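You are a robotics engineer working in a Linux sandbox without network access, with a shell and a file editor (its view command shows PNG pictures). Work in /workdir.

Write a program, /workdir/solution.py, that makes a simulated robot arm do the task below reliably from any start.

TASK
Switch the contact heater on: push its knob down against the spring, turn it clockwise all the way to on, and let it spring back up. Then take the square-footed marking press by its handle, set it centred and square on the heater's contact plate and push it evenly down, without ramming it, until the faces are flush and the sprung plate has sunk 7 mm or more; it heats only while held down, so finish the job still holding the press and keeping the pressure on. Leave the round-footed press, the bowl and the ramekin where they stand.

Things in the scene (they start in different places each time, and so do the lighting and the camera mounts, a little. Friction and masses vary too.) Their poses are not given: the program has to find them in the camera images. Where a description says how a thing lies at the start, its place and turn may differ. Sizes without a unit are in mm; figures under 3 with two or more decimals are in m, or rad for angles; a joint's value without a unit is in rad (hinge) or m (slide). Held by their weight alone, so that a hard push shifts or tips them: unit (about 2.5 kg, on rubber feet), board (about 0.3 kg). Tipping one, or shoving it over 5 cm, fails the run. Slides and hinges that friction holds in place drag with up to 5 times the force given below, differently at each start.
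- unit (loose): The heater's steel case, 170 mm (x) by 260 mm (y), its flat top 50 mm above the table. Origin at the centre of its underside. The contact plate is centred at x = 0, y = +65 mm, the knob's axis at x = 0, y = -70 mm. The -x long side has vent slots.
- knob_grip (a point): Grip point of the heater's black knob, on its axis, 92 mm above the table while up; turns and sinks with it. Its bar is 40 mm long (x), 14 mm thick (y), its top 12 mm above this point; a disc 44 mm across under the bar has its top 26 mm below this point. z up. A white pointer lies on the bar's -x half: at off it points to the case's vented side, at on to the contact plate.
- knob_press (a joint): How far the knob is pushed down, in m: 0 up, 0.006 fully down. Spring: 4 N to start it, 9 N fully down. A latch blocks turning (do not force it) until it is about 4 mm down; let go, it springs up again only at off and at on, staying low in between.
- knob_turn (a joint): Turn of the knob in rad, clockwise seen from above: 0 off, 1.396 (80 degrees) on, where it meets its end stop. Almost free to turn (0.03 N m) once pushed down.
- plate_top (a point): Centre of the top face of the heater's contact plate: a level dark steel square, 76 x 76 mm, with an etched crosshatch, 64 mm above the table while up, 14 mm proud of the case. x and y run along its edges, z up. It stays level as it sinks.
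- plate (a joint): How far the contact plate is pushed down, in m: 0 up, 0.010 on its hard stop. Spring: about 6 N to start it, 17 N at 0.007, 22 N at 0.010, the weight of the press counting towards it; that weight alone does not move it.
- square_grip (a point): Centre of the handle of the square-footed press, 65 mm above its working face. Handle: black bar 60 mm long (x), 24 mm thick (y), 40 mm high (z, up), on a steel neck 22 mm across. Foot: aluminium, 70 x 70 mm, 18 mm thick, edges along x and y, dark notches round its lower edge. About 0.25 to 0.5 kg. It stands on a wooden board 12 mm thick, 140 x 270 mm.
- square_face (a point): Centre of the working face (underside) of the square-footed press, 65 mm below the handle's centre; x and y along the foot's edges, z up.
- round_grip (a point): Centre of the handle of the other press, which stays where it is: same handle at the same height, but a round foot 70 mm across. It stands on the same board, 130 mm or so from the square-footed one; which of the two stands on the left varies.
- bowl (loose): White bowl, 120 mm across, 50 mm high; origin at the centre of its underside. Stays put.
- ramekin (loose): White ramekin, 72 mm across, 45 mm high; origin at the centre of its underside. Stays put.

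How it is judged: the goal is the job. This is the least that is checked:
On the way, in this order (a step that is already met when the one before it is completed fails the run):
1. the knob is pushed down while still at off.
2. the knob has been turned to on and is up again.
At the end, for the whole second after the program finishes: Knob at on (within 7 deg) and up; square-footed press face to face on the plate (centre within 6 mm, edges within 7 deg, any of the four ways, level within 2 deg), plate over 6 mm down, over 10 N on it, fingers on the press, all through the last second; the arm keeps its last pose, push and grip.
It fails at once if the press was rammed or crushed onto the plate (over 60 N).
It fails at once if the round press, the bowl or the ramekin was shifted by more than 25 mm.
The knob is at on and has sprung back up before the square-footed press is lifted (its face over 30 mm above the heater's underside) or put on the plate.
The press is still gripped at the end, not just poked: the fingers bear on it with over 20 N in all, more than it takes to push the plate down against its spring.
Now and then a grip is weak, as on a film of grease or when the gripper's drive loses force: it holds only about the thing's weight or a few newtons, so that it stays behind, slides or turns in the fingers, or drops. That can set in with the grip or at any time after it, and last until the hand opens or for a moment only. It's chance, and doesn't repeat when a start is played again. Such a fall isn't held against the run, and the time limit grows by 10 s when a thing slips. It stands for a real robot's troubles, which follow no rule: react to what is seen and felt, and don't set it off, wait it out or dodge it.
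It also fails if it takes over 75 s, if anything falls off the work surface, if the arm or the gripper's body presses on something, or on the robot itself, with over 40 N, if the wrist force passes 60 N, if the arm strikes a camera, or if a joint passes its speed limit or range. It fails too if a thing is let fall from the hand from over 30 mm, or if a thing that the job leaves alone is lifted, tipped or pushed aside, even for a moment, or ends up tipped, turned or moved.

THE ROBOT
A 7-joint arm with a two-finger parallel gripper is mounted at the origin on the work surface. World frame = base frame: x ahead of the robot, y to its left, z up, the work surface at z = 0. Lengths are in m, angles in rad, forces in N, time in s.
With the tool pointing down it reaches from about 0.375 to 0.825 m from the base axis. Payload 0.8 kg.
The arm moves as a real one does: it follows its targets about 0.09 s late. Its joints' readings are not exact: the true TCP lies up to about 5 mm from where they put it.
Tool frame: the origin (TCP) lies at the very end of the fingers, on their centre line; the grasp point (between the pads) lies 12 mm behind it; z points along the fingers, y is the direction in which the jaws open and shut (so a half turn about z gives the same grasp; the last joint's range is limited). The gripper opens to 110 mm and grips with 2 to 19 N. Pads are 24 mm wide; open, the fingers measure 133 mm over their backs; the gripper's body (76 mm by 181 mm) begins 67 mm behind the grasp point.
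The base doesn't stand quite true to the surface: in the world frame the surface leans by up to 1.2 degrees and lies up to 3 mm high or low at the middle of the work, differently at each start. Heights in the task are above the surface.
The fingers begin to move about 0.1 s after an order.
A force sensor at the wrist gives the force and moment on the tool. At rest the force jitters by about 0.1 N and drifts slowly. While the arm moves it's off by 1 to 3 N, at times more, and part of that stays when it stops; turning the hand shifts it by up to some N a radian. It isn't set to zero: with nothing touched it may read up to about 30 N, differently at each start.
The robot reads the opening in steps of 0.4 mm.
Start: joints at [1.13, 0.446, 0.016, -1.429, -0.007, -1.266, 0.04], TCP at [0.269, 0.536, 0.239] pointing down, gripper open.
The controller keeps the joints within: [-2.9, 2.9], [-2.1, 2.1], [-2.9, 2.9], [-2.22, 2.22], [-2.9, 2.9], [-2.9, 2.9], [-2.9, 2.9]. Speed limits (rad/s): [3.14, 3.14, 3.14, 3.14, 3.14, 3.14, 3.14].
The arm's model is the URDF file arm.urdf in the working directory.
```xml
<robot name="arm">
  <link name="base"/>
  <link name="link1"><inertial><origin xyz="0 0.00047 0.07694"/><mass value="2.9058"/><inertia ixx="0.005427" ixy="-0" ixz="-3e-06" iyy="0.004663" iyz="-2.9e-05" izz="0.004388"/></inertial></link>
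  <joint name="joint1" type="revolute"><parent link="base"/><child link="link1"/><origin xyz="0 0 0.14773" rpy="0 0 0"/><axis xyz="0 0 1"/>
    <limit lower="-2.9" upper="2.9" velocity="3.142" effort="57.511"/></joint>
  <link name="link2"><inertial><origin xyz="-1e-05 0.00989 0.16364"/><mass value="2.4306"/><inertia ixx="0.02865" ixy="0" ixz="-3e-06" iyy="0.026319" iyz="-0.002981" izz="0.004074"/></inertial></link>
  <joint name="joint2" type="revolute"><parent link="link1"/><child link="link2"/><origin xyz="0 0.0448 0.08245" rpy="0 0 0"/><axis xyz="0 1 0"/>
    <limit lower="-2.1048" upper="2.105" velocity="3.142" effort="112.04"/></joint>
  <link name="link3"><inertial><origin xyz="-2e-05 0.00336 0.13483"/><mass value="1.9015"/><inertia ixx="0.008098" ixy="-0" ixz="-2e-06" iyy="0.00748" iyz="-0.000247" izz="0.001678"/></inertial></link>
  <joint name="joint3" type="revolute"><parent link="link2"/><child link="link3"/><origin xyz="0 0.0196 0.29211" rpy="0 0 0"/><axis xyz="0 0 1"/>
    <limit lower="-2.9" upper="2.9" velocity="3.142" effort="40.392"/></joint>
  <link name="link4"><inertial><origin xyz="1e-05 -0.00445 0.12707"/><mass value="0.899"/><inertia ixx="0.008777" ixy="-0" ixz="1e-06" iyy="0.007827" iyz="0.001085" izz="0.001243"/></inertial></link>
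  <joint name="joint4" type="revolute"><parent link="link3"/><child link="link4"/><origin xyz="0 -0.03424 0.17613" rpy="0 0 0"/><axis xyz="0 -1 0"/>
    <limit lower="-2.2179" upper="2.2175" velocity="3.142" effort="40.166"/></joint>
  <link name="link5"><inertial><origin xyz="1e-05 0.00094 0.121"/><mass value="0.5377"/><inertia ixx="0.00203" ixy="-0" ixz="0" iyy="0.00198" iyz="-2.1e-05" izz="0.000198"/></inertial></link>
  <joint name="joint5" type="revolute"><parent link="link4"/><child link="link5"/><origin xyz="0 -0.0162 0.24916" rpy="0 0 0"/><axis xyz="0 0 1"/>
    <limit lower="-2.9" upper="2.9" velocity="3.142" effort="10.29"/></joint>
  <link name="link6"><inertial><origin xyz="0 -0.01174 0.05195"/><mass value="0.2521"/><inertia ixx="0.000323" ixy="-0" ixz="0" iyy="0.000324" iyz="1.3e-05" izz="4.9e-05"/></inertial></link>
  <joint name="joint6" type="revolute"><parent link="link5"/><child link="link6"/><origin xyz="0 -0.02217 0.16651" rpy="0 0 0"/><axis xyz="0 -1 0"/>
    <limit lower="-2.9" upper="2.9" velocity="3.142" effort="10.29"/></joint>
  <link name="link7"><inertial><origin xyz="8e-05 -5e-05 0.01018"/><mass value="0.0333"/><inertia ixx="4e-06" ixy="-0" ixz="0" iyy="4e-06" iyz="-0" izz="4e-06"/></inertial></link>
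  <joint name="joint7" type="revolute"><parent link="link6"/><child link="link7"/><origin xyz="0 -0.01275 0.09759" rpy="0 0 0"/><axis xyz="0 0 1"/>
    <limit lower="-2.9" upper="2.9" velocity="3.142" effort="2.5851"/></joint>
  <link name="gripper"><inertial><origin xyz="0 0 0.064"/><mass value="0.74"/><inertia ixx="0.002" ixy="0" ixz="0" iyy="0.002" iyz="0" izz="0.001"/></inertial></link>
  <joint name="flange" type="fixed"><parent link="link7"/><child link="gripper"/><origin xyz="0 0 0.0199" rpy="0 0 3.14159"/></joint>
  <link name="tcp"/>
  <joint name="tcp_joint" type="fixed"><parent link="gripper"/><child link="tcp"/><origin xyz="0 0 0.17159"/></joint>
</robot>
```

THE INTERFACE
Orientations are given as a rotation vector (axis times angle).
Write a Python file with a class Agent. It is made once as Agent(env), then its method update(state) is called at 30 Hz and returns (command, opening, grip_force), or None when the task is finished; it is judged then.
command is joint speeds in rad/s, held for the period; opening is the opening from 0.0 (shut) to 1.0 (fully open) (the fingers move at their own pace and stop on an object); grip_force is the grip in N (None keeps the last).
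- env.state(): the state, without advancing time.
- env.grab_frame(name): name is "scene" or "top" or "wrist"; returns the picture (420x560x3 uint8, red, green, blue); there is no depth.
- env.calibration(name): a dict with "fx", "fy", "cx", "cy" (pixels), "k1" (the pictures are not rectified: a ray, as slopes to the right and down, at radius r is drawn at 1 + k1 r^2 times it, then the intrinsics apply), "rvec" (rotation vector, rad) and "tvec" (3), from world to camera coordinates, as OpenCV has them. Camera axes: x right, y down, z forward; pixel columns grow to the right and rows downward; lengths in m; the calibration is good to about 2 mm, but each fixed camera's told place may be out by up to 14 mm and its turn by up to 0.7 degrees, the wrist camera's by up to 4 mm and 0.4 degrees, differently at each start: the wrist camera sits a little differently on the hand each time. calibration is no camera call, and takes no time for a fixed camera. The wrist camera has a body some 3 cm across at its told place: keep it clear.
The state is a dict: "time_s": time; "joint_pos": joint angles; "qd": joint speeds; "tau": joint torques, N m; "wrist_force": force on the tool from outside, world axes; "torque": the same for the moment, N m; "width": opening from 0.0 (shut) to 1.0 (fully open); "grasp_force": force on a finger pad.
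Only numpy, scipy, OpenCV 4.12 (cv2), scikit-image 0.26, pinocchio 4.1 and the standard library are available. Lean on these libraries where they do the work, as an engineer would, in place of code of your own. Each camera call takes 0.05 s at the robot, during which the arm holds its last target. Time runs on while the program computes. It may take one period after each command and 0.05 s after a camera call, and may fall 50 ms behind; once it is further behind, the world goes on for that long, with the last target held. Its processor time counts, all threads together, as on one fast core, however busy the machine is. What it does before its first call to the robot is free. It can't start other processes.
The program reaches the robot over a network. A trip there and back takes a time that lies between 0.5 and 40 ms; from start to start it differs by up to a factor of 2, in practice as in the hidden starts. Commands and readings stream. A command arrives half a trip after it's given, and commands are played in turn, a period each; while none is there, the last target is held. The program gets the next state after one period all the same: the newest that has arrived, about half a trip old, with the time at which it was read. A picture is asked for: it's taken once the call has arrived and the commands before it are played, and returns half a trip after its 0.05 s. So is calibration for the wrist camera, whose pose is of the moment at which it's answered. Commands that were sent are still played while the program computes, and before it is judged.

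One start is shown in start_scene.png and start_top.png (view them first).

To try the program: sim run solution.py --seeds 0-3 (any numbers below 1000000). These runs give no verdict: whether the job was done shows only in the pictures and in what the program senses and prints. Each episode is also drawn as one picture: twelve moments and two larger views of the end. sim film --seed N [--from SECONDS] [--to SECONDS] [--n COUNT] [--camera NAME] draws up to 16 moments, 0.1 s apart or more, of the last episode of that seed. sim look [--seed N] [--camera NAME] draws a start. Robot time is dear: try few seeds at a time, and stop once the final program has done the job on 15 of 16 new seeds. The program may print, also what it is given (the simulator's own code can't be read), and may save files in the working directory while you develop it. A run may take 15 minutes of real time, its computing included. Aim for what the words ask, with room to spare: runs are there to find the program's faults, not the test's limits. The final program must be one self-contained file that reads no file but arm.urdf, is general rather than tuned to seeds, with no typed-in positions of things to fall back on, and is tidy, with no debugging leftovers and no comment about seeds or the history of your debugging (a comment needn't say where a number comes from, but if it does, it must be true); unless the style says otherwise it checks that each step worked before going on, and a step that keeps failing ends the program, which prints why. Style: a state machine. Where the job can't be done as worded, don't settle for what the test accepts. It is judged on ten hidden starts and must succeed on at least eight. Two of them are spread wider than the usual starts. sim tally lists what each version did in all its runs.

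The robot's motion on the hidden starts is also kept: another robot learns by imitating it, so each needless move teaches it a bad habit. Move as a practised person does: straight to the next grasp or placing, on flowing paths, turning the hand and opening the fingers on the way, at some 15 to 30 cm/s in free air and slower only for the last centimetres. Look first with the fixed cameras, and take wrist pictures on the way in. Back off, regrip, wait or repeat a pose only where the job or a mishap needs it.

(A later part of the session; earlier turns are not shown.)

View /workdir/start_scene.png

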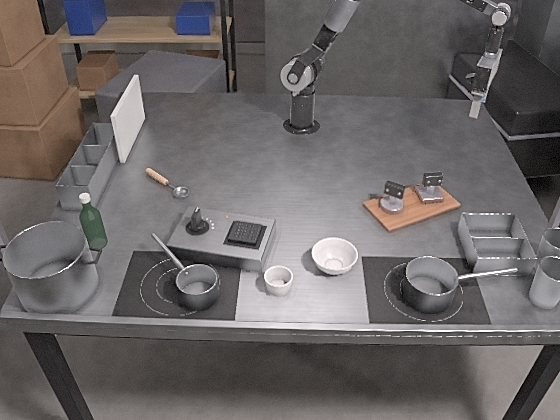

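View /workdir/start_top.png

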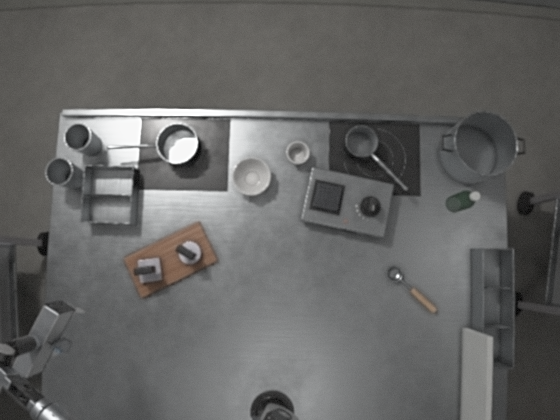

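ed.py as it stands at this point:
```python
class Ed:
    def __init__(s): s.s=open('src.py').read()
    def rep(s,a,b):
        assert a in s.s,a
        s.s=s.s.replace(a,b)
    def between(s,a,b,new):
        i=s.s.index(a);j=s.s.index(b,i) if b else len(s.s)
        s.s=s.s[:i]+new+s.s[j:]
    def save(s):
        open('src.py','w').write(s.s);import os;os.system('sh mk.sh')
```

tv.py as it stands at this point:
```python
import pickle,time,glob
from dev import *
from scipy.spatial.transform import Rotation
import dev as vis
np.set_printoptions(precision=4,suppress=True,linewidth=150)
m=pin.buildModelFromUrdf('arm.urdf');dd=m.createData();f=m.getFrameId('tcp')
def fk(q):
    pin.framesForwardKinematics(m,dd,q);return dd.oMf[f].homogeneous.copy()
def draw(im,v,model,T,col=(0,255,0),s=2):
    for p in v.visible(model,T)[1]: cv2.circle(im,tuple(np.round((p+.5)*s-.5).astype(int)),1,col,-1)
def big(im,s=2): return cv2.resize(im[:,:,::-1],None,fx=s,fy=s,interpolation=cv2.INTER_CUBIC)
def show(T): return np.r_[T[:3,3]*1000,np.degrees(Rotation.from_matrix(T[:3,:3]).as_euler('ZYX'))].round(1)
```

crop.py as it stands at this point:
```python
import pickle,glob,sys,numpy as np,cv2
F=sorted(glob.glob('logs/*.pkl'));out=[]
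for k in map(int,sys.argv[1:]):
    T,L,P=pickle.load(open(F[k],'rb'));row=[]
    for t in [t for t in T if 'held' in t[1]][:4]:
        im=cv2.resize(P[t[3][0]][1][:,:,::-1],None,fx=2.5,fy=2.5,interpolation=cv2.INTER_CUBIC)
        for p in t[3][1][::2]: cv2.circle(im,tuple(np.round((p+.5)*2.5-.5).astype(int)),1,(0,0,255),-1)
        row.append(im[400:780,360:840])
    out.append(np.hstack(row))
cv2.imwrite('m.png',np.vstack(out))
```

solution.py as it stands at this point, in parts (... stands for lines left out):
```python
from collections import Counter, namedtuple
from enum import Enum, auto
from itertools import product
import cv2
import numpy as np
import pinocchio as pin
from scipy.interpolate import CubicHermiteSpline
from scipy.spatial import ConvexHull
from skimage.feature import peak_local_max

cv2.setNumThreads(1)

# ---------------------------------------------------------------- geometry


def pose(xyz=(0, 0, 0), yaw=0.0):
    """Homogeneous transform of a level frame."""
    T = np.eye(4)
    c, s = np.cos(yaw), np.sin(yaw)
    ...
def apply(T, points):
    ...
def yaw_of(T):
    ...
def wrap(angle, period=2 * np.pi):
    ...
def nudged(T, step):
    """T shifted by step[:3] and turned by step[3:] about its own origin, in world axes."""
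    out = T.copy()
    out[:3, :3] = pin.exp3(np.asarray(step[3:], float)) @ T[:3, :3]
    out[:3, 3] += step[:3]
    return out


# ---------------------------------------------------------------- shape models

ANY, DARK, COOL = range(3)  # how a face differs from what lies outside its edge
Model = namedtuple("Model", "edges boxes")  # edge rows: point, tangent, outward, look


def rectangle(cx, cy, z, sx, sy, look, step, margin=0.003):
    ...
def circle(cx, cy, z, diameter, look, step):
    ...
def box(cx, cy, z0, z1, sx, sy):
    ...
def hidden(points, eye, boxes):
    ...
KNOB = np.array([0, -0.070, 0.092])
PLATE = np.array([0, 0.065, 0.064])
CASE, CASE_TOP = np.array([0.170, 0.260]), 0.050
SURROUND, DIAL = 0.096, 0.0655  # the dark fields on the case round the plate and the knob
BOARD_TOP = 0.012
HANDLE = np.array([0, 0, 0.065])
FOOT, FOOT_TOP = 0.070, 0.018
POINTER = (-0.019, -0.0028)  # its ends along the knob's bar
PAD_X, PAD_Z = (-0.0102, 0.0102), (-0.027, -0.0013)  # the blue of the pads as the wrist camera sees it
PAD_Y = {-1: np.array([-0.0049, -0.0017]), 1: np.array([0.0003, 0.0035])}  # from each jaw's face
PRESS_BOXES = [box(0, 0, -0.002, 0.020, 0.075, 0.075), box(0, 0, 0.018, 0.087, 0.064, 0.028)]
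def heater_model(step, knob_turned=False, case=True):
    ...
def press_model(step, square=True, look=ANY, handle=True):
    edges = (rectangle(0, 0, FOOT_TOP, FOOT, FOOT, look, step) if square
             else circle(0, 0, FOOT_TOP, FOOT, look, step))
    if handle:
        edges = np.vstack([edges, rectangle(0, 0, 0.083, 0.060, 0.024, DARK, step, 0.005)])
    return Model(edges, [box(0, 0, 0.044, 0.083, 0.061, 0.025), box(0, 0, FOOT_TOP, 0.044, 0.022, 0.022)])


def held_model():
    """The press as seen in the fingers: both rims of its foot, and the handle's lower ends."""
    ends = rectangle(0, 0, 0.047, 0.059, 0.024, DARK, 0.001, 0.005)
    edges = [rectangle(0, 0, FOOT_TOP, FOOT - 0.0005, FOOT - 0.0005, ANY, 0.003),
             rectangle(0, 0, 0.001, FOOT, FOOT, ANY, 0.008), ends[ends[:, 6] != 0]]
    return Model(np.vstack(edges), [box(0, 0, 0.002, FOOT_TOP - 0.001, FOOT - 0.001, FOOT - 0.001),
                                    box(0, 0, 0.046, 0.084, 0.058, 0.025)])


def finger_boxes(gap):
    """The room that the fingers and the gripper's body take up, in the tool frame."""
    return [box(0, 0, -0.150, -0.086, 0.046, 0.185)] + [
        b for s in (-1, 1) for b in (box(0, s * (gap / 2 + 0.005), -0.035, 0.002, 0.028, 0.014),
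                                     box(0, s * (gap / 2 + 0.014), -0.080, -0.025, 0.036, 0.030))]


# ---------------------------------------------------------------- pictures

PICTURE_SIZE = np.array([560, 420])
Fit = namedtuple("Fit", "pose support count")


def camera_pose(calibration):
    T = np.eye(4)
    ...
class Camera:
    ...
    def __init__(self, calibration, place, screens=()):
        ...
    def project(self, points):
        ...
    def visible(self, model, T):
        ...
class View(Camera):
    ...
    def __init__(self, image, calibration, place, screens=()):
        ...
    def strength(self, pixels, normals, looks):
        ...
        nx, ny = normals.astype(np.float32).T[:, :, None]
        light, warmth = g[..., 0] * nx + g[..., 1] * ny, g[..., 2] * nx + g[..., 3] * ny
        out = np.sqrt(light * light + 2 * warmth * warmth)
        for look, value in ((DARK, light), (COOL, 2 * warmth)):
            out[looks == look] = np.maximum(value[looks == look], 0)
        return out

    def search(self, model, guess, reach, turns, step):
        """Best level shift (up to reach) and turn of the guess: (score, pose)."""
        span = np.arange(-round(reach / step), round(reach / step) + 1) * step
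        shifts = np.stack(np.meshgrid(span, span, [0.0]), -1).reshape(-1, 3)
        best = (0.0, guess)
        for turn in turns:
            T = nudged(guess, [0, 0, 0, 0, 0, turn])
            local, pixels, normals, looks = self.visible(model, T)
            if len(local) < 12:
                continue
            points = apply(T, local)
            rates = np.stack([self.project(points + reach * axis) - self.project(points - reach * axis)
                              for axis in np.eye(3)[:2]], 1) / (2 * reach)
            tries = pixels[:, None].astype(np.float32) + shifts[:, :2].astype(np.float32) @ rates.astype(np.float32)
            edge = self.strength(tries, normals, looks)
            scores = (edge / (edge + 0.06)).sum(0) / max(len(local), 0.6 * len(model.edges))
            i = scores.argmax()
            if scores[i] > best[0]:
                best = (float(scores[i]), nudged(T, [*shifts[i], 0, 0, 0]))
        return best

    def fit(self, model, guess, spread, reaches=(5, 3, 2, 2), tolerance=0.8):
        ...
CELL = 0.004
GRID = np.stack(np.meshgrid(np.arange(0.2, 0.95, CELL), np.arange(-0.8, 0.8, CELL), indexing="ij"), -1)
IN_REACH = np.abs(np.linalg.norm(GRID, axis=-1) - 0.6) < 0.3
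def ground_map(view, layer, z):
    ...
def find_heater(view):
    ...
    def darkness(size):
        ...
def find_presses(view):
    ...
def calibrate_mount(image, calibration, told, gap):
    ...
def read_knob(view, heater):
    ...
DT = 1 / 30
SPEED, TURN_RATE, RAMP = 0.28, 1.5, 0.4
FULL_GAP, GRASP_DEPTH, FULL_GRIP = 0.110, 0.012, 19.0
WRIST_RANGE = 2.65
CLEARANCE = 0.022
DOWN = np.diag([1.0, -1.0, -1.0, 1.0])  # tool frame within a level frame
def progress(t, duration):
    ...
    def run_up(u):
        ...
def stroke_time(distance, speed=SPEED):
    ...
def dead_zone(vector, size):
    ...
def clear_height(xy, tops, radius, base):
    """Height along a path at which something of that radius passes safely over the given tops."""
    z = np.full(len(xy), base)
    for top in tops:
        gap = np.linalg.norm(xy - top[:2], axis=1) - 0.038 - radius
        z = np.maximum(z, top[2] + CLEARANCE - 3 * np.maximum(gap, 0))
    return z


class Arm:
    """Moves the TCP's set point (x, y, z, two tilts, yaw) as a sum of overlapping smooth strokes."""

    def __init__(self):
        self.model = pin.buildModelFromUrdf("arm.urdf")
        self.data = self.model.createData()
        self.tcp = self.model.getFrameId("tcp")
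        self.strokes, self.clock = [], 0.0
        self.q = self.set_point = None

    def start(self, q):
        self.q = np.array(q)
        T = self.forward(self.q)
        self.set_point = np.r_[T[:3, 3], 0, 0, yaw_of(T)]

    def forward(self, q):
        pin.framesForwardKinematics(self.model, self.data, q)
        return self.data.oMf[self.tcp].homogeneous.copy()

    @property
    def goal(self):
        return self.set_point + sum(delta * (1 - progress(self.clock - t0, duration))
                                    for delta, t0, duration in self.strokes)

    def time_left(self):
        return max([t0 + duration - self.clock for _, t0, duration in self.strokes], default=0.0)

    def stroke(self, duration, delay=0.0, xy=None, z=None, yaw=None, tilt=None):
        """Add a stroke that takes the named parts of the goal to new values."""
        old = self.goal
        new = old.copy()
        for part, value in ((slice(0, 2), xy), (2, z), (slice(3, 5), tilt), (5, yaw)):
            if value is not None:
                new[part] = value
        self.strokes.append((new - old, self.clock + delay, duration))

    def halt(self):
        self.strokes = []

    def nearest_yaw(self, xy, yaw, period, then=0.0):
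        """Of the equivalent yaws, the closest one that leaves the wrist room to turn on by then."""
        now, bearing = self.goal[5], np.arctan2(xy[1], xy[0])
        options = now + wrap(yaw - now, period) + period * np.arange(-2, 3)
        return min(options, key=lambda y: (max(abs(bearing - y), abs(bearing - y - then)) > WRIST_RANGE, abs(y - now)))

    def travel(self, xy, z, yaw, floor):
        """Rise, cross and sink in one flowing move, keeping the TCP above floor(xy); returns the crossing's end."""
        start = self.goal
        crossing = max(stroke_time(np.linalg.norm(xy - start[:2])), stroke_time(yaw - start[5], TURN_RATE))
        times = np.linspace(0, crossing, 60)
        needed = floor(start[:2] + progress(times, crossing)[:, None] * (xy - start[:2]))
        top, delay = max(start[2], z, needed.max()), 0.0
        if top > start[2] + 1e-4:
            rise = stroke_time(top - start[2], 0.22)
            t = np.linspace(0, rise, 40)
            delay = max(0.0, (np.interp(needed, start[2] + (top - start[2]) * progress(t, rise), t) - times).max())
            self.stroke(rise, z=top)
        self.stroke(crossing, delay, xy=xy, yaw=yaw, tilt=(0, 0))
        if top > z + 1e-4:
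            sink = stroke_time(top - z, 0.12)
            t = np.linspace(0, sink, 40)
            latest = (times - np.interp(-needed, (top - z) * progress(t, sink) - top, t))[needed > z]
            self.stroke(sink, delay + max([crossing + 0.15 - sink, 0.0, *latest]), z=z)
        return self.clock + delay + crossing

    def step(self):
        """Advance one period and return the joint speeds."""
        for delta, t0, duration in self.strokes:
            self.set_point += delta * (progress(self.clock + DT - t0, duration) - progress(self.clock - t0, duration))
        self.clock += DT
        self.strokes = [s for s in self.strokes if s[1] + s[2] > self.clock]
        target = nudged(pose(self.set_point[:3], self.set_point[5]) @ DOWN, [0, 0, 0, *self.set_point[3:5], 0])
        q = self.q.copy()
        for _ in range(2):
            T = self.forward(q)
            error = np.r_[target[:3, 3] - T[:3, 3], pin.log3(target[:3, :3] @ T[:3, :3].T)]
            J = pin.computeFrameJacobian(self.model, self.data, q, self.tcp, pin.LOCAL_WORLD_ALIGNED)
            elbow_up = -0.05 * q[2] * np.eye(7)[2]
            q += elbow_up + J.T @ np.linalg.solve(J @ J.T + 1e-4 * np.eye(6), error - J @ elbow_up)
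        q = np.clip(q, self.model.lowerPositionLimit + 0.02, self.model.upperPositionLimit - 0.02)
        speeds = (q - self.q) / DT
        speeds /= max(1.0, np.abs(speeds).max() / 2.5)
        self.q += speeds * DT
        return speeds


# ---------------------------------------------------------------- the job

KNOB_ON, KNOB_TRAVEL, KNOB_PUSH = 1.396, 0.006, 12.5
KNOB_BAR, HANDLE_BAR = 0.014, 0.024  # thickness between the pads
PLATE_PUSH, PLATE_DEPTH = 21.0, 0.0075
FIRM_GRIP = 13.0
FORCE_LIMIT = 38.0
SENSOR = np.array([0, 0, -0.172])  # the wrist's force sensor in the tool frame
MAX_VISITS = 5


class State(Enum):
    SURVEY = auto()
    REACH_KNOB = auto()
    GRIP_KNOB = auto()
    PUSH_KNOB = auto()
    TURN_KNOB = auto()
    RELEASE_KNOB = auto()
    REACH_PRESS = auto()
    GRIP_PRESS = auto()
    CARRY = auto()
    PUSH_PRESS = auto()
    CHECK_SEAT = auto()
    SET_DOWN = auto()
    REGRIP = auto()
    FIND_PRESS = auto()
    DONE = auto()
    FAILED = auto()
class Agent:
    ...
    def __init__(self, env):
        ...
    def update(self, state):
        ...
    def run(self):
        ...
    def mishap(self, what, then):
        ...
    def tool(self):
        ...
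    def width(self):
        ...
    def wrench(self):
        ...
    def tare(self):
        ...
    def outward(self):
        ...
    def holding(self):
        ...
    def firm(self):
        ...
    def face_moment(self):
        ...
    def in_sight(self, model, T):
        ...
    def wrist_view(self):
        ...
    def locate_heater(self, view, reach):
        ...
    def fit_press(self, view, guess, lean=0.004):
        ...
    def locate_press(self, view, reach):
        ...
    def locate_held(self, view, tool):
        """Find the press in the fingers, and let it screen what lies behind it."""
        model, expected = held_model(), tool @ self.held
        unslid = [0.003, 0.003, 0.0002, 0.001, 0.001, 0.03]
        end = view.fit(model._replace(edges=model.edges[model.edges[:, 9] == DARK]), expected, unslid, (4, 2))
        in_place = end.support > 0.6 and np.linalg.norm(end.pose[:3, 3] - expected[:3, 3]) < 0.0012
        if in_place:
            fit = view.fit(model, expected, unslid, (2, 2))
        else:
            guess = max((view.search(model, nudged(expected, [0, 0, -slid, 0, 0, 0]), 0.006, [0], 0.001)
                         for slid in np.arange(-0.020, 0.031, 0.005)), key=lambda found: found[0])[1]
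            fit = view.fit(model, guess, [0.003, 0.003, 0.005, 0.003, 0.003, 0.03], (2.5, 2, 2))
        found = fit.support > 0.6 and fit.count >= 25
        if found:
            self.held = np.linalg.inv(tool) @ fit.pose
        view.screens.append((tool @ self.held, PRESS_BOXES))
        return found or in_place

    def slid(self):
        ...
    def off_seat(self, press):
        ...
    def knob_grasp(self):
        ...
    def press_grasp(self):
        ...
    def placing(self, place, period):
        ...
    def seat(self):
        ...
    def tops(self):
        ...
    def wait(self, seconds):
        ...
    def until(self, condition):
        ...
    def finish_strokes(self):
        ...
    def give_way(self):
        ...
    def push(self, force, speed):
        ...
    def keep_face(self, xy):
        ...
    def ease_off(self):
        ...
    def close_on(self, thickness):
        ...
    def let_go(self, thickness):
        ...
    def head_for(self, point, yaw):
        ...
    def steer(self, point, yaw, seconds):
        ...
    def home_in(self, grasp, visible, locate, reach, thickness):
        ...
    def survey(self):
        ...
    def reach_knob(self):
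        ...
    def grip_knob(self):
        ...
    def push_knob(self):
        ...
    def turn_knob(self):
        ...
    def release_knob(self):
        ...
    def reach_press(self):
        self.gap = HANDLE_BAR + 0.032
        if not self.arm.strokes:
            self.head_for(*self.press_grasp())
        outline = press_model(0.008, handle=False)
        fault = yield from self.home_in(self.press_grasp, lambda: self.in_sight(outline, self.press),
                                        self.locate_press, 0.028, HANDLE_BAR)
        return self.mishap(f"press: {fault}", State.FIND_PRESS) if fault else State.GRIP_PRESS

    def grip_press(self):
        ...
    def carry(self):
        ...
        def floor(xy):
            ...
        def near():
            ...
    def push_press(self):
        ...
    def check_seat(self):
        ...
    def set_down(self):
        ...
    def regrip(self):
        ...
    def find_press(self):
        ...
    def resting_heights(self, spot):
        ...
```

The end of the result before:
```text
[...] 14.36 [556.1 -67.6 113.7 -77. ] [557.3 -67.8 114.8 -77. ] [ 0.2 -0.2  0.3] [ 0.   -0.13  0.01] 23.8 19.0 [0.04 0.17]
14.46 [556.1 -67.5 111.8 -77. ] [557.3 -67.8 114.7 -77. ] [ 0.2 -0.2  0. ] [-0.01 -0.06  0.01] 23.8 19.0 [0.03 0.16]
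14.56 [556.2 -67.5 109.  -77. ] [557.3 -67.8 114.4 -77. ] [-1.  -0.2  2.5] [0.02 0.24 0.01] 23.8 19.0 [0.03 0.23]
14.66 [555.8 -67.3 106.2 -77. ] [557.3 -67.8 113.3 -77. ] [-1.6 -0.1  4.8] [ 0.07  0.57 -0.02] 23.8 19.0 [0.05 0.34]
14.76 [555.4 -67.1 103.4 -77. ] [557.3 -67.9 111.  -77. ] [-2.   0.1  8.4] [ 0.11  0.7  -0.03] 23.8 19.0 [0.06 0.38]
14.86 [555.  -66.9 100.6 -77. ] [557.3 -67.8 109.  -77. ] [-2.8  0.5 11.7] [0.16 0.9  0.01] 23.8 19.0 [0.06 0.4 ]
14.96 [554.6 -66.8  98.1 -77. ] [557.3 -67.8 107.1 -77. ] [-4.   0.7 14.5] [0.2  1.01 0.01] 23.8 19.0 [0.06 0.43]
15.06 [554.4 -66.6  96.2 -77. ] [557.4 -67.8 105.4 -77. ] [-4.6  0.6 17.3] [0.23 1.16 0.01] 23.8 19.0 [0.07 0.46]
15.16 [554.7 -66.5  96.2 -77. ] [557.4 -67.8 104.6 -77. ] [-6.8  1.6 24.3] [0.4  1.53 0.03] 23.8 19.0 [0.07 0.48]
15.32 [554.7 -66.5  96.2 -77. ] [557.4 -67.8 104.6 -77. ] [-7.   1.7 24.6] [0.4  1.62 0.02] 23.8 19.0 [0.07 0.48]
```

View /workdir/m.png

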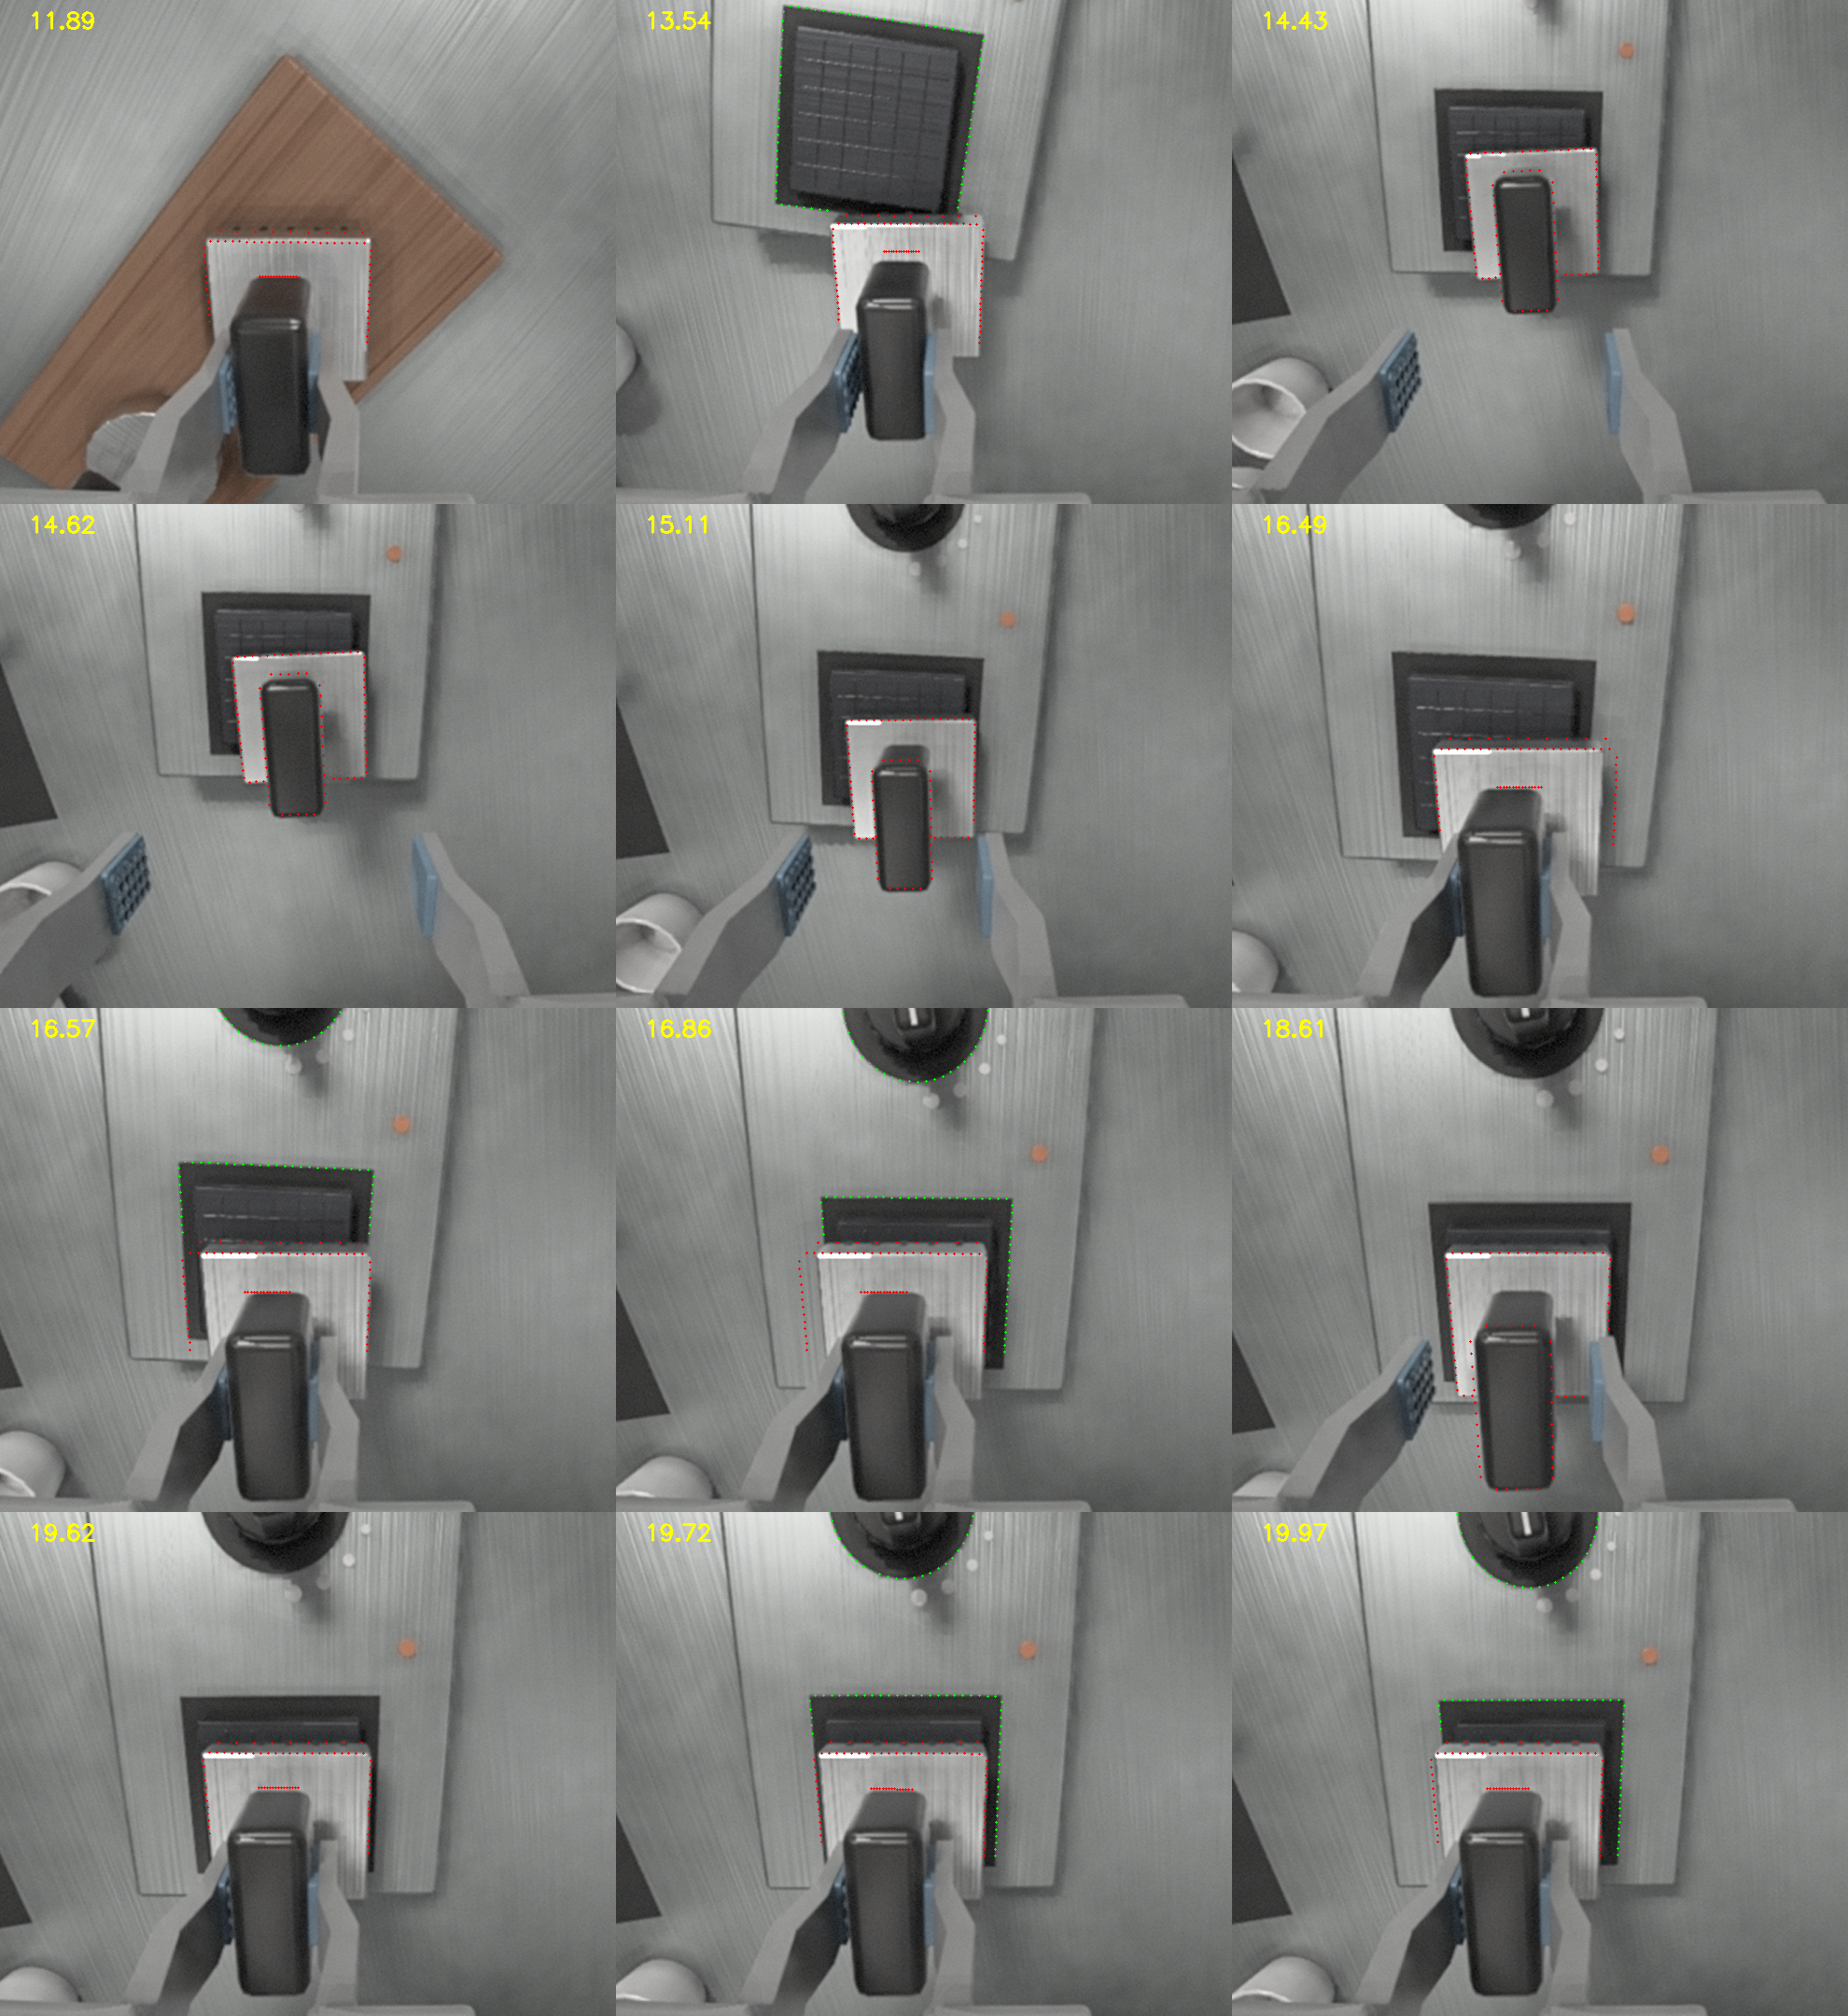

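```bash
cd /workdir; python - <<'E'
from ed import Ed
e=Ed()
e.between("def held_model","def finger_boxes",'''def close_press_model():
    """The square press from close by: both rims of its foot, and the outline of its handle's rounded ends."""
    ends = np.vstack([rectangle(0, 0, 0.047, 0.059, 0.024, DARK, 0.0015, 0.005),
                      rectangle(0, 0, 0.084, 0.0585, 0.024, DARK, 0.0015, 0.005)])
    edges = [rectangle(0, 0, FOOT_TOP, FOOT - 0.0005, FOOT - 0.0005, ANY, 0.003),
             rectangle(0, 0, 0.001, FOOT, FOOT, ANY, 0.008), ends[ends[:, 6] != 0]]
    return Model(np.vstack(edges), [box(0, 0, 0.002, FOOT_TOP - 0.001, FOOT - 0.001, FOOT - 0.001),
                                    box(0, 0, 0.046, 0.083, 0.058, 0.025)])


''')
e.between("def finger_boxes","# ------------",'''def finger_boxes(gap):
    """The room that the fingers and their carriages take up, in the tool frame."""
    return [b for s in (-1, 1) for b in (box(0, s * (gap / 2 + 0.005), -0.035, 0.002, 0.028, 0.014),
                                         box(0, s * (gap / 2 + 0.014), -0.080, -0.025, 0.036, 0.030),
                                         box(0, s * (gap / 2 + 0.045), -0.150, -0.086, 0.046, 0.090))]


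''')
e.between("    def search(","        best = (0.0","""    def search(self, model, guess, reach, turns, step, axes=np.eye(3)[:2]):
        \"\"\"Best shift of the guess along the axes (up to reach) and turn about the vertical: (score, pose).\"\"\"
        span = np.arange(-round(reach / step), round(reach / step) + 1, dtype=np.float32) * step
        shifts = np.stack(np.meshgrid(*[span] * len(axes)), -1).reshape(-1, len(axes))
""")
e.rep("for axis in np.eye(3)[:2]], 1)","for axis in axes], 1)")
e.rep("shifts[:, :2].astype(np.float32) @","shifts @")
e.rep("nudged(T, [*shifts[i], 0, 0, 0])","nudged(T, [*shifts[i] @ axes, 0, 0, 0])")
e.between("        model, expected = held_model()","    def slid","""        model, expected = close_press_model(), tool @ self.held
        fit = view.fit(model, expected, [0.002, 0.002, 0.0001, 0.001, 0.001, 0.03], (3, 2, 2), 1.0)
        trace("unslid", fit.support)
        if fit.support < 0.72:
            # Between the pads it can only slide along them and swing about their axis.
            slips = (tool @ nudged(self.held, [0, -self.held[1, 3], slid, 0, swing, 0])
                     for slid in np.arange(-0.016, 0.029, 0.004) for swing in (-0.1, 0, 0.1))
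            guess = max((view.search(model, T, 0.01, [0], 0.0005, tool[None, :3, 0]) for T in slips),
                        key=lambda found: found[0])[1]
            slipped = view.fit(model, guess, [0.002, 0.002, 0.003, 0.01, 0.01, 0.03], (2.5, 2, 2), 1.0)
            if slipped.support > fit.support + 0.15:
                fit = slipped
        trace("held", fit._replace(pose=np.linalg.inv(tool @ DOWN) @ fit.pose), view, model, fit.pose)
        found = fit.support > 0.5
        if found:
            self.held = np.linalg.inv(tool) @ fit.pose
        view.screens.append((tool @ self.held, PRESS_BOXES))
        return found

""")
e.save()
E
cat > t11.py <<'E'
from tv import *
import dev,sys
out=[]
for k,fn in enumerate(sorted(glob.glob('logs/*.pkl'))):
    if k<int(sys.argv[1]): continue
    T,L,P=pickle.load(open(fn,'rb'))
    a=dev._A(None);new=True;n=0
    for t in T:
        if t[1]=='GRIP_PRESS':new=True
        if t[1].strip()!='held': continue
        p=P[t[3][0]];d=p[3];v=View(p[1],d['lens'],d['tool']@d['mount'],[(d['tool'],finger_boxes(d['width']))])
        if new: a.held=d['held'].copy();new=False
        t0=time.time();a.locate_held(v,d['tool']);n+=1
        if n<5 or k>15: print(k,round(t[0],1),dev._T[-2][2],dev._T[-1][2],round(time.time()-t0,3))
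        if n in(1,3) and k in (0,4,12,13,15,16,18,19):
            v.screens.pop();im=big(p[1]);draw(im,v,close_press_model(),d['tool']@a.held,(0,0,255));out.append(im[330:840,280:700])
cv2.imwrite('m.png',np.vstack([np.hstack(out[4*i:4*i+4]) for i in range(4)]))
E
python t11.py 0
```

View /workdir/m.png

```text
0 11.6 0.6429 [0.2, -0.8, -51.8, 179.8, 0.6, -0.1] sup 0.82 n 84 0.095
0 12.9 0.8916 [0.1, -0.7, -51.8, -179.8, 0.6, -0.1] sup 0.89 n 83 0.012
0 13.5 0.6235 [0.6, -0.7, -51.8, 179.7, 0.6, -0.1] sup 0.62 n 85 0.085
0 15.9 0.8434 [-0.7, -1.9, -51.8, 179.8, 0.6, -0.1] sup 0.84 n 83 0.011
1 9.8 0.8046 [0.6, -0.3, -53.0, 0.8, -0.1, 0.0] sup 0.80 n 87 0.012
1 11.4 0.7471 [0.2, -0.1, -53.0, 0.2, -0.1, 0.0] sup 0.75 n 87 0.012
1 12.0 0.7931 [0.3, -0.6, -53.0, 0.2, -0.1, 0.0] sup 0.79 n 87 0.012
1 14.3 0.7586 [0.1, -0.6, -53.1, 0.5, -0.1, 0.0] sup 0.76 n 87 0.012
2 9.1 0.7011 [-0.2, -0.5, -51.5, -179.8, 0.1, -0.0] sup 0.90 n 86 0.087
2 10.6 0.8851 [-0.5, -0.3, -51.6, -179.0, 0.1, -0.0] sup 0.89 n 87 0.012
2 11.3 0.9651 [-0.4, -0.8, -51.6, -179.6, 0.1, -0.0] sup 0.97 n 86 0.012
2 12.7 0.9651 [-0.3, -0.7, -51.5, -179.7, 0.1, -0.0] sup 0.97 n 86 0.012
3 9.0 0.8095 [0.0, -0.8, -53.4, -179.3, -0.1, -0.0] sup 0.81 n 84 0.009
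3 10.3 0.7024 [-0.3, -0.8, -53.4, -179.2, -0.1, -0.0] sup 0.70 n 84 0.095
3 11.0 0.7857 [-0.1, -1.3, -53.5, -179.6, -0.1, -0.0] sup 0.79 n 84 0.012
3 13.2 0.7262 [0.3, -1.2, -53.5, -179.6, -0.1, -0.0] sup 0.73 n 84 0.012
4 11.3 0.6279 [-0.4, -0.1, -53.6, -179.8, -0.0, -0.0] sup 0.63 n 86 0.089
4 12.4 0.6279 [-0.7, -0.4, -52.4, 179.9, -0.8, 0.1] sup 0.81 n 86 0.084
4 12.8 0.8256 [-0.7, -0.4, -52.4, -180.0, -0.8, 0.1] sup 0.83 n 86 0.012
4 14.2 0.8837 [-0.6, 0.1, -52.3, -179.8, -0.8, 0.1] sup 0.88 n 86 0.012
5 10.2 0.8023 [-0.0, -0.5, -53.3, -179.8, -0.1, 0.0] sup 0.80 n 86 0.011
5 10.9 0.7176 [-0.1, -0.9, -53.3, -179.2, -0.1, 0.0] sup 0.72 n 85 0.083
5 11.2 0.7529 [-0.1, -1.0, -53.3, -179.3, -0.1, 0.0] sup 0.75 n 85 0.012
5 13.4 0.8118 [0.0, -0.8, -53.3, -179.2, -0.1, 0.0] sup 0.81 n 85 0.012
6 11.7 0.6824 [-0.2, -1.6, -53.8, -179.6, 0.0, 0.1] sup 0.68 n 85 0.085
6 13.4 0.7674 [-0.6, -1.2, -53.8, -179.7, 0.0, 0.1] sup 0.77 n 86 0.013
6 13.9 0.7529 [-0.7, -1.5, -53.8, -179.6, 0.0, 0.1] sup 0.75 n 85 0.012
6 15.9 0.6941 [-0.2, -1.3, -53.7, -179.8, -0.0, 0.1] sup 0.69 n 85 0.095
7 11.4 0.7907 [-0.0, -0.7, -53.6, -179.6, 0.0, 0.1] sup 0.79 n 86 0.015
7 12.6 0.7059 [-0.1, -0.9, -53.6, -179.7, -0.0, 0.1] sup 0.71 n 85 0.114
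7 12.9 0.7791 [-0.1, -0.4, -53.6, -179.7, -0.0, 0.1] sup 0.78 n 86 0.014
7 14.3 0.7765 [-0.2, -1.1, -53.6, -179.7, -0.0, 0.1] sup 0.78 n 85 0.013
8 11.7 0.7356 [-0.1, -1.0, -53.7, -179.6, 0.0, 0.1] sup 0.74 n 87 0.016
8 13.4 0.7126 [-0.4, -0.5, -53.7, -179.7, 0.0, 0.1] sup 0.71 n 87 0.125
8 13.9 0.7011 [-0.5, -0.8, -53.7, -179.7, 0.0, 0.1] sup 0.70 n 87 0.12
8 15.9 0.6897 [-0.2, -0.6, -53.7, -179.9, 0.0, 0.1] sup 0.69 n 87 0.121
9 9.0 0.8488 [-0.1, -0.1, -53.5, -179.6, -0.1, -0.0] sup 0.85 n 86 0.016
9 10.3 0.7558 [-0.4, -0.1, -53.5, -179.1, -0.1, -0.0] sup 0.76 n 86 0.018
9 11.0 0.8372 [-0.3, -0.7, -53.6, -179.5, -0.1, -0.0] sup 0.84 n 86 0.014
9 13.2 0.7442 [-0.0, -0.5, -53.6, -179.7, -0.1, -0.0] sup 0.74 n 86 0.014
10 10.2 0.7701 [0.0, 0.2, -53.2, -179.8, -0.1, 0.0] sup 0.77 n 87 0.016
10 10.9 0.6897 [-0.1, -0.2, -53.2, -179.3, -0.1, 0.0] sup 0.69 n 87 0.105
10 11.2 0.7126 [-0.1, -0.2, -53.3, -179.4, -0.1, 0.0] sup 0.71 n 87 0.079
10 12.5 0.7471 [-0.2, 0.1, -53.3, -179.3, -0.1, 0.0] sup 0.75 n 87 0.011
11 11.4 0.8046 [-0.1, 0.0, -53.6, -179.5, 0.0, 0.1] sup 0.80 n 87 0.012
11 12.5 0.7011 [-0.1, -0.2, -53.6, -179.6, 0.0, 0.1] sup 0.70 n 87 0.092
11 12.9 0.7356 [-0.2, 0.2, -53.6, -179.5, -0.0, 0.1] sup 0.74 n 87 0.012
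11 14.9 0.7558 [-0.3, -0.2, -53.6, -179.7, -0.0, 0.1] sup 0.76 n 86 0.012
12 9.2 0.7701 [-0.6, 0.1, -53.7, -179.7, -0.0, -0.0] sup 0.77 n 87 0.012
12 11.0 0.6552 [-0.2, 0.1, -53.7, -180.0, -0.0, -0.0] sup 0.66 n 87 0.094
12 11.7 0.686 [-0.8, -0.2, -53.7, 179.4, -0.0, -0.0] sup 0.69 n 86 0.085
12 13.6 0.6905 [-2.3, -0.6, -53.6, 179.5, -0.0, -0.0] sup 0.69 n 84 0.089
13 11.5 0.7816 [0.2, -0.4, -52.9, 0.3, -0.1, 0.0] sup 0.78 n 87 0.012
13 13.1 0.5747 [0.3, -0.5, -52.9, 0.6, -0.1, 0.0] sup 0.57 n 87 0.086
13 13.6 0.7356 [0.1, -0.7, -52.9, 0.7, -0.1, 0.0] sup 0.74 n 87 0.012
13 15.1 0.7126 [0.0, -0.3, -53.0, 0.8, -0.1, 0.0] sup 0.71 n 87 0.086
14 9.3 0.7791 [0.1, 0.1, -53.5, 0.8, 0.0, 0.1] sup 0.78 n 86 0.012
14 10.6 0.7791 [-0.0, 0.4, -53.5, -0.0, 0.1, 0.1] sup 0.78 n 86 0.012
14 11.3 0.8023 [-0.1, 0.5, -53.5, 0.2, 0.1, 0.1] sup 0.80 n 86 0.013
14 12.8 0.7674 [-0.3, 0.2, -53.5, 0.2, 0.1, 0.1] sup 0.77 n 86 0.013
15 9.3 0.7955 [-0.4, -0.2, -54.0, 0.1, 0.2, 0.0] sup 0.80 n 88 0.013
15 10.7 0.6292 [-0.1, 0.1, -54.0, -0.9, 0.2, 0.0] sup 0.63 n 89 0.082
15 11.4 0.7528 [0.1, -0.4, -54.0, -0.8, 0.2, 0.0] sup 0.75 n 89 0.012
15 13.1 0.6322 [-0.6, -0.8, -54.0, -0.1, 0.2, 0.0] sup 0.63 n 87 0.087
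16 11.9 0.3182 [2.4, 0.2, -60.7, 180.0, 5.3, -0.1] sup 0.80 n 88 0.068
16 13.5 0.3187 [5.2, 0.5, -76.2, 179.4, 5.6, -0.1] sup 0.83 n 96 0.091
16 16.5 0.7209 [-1.9, 1.3, -53.3, 179.8, -0.9, -1.1] sup 0.72 n 86 0.01
16 16.6 0.686 [0.9, 1.2, -52.9, 179.3, 4.1, -1.2] sup 0.91 n 86 0.067
16 16.9 0.8941 [0.9, 0.7, -52.9, 179.4, 4.1, -1.2] sup 0.89 n 85 0.009
16 19.6 0.7326 [0.2, 0.6, -54.1, 179.9, 0.0, 0.2] sup 0.73 n 86 0.009
16 19.7 0.7471 [0.2, 0.5, -54.1, 179.8, 0.0, 0.2] sup 0.75 n 87 0.009
16 20.0 0.7558 [0.2, 0.2, -54.0, 179.8, 0.0, 0.2] sup 0.76 n 86 0.01
16 21.6 0.686 [0.1, 0.2, -52.7, 179.7, -0.9, 0.0] sup 0.86 n 86 0.068
17 10.5 0.7931 [-0.7, -0.3, -53.4, -179.6, -0.0, 0.0] sup 0.79 n 87 0.009
17 11.2 0.6897 [-0.7, -0.1, -53.5, -179.5, -0.0, 0.0] sup 0.69 n 87 0.07
17 11.5 0.7841 [-0.5, -0.4, -53.5, -179.4, -0.0, 0.0] sup 0.78 n 88 0.009
17 14.6 0.5909 [-5.7, -0.3, -56.9, -179.4, 0.1, -0.2] sup 0.84 n 83 0.069
17 14.7 0.7831 [-5.8, -0.4, -57.0, -179.5, 0.1, -0.2] sup 0.78 n 83 0.009
17 15.0 0.8193 [-5.9, -0.5, -57.0, -179.6, 0.1, -0.2] sup 0.82 n 83 0.009
17 17.0 0.747 [-5.8, -0.2, -57.0, -179.1, 0.1, -0.2] sup 0.75 n 83 0.009
18 10.5 0.6477 [1.6, 0.4, -53.9, -179.8, 4.3, 0.1] sup 0.89 n 89 0.067
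18 11.2 0.809 [1.4, 0.8, -53.9, -179.9, 4.3, 0.1] sup 0.81 n 89 0.009
18 11.6 0.75 [1.4, 0.1, -53.9, -179.8, 4.2, 0.1] sup 0.75 n 88 0.009
18 15.2 0.7273 [-0.4, -0.1, -54.1, -179.7, -0.0, 0.1] sup 0.73 n 88 0.009
19 12.5 0.7765 [-1.9, 1.0, -54.4, -180.0, -0.2, 0.0] sup 0.78 n 85 0.009
19 14.5 0.686 [-2.4, 1.4, -54.4, 178.7, -0.2, 0.0] sup 0.69 n 86 0.067
19 15.1 0.7024 [-2.2, 0.8, -54.5, 179.3, -0.2, 0.0] sup 0.70 n 84 0.069
19 16.6 0.8675 [-2.3, 0.4, -54.5, -179.3, -0.2, -0.0] sup 0.87 n 83 0.009
```

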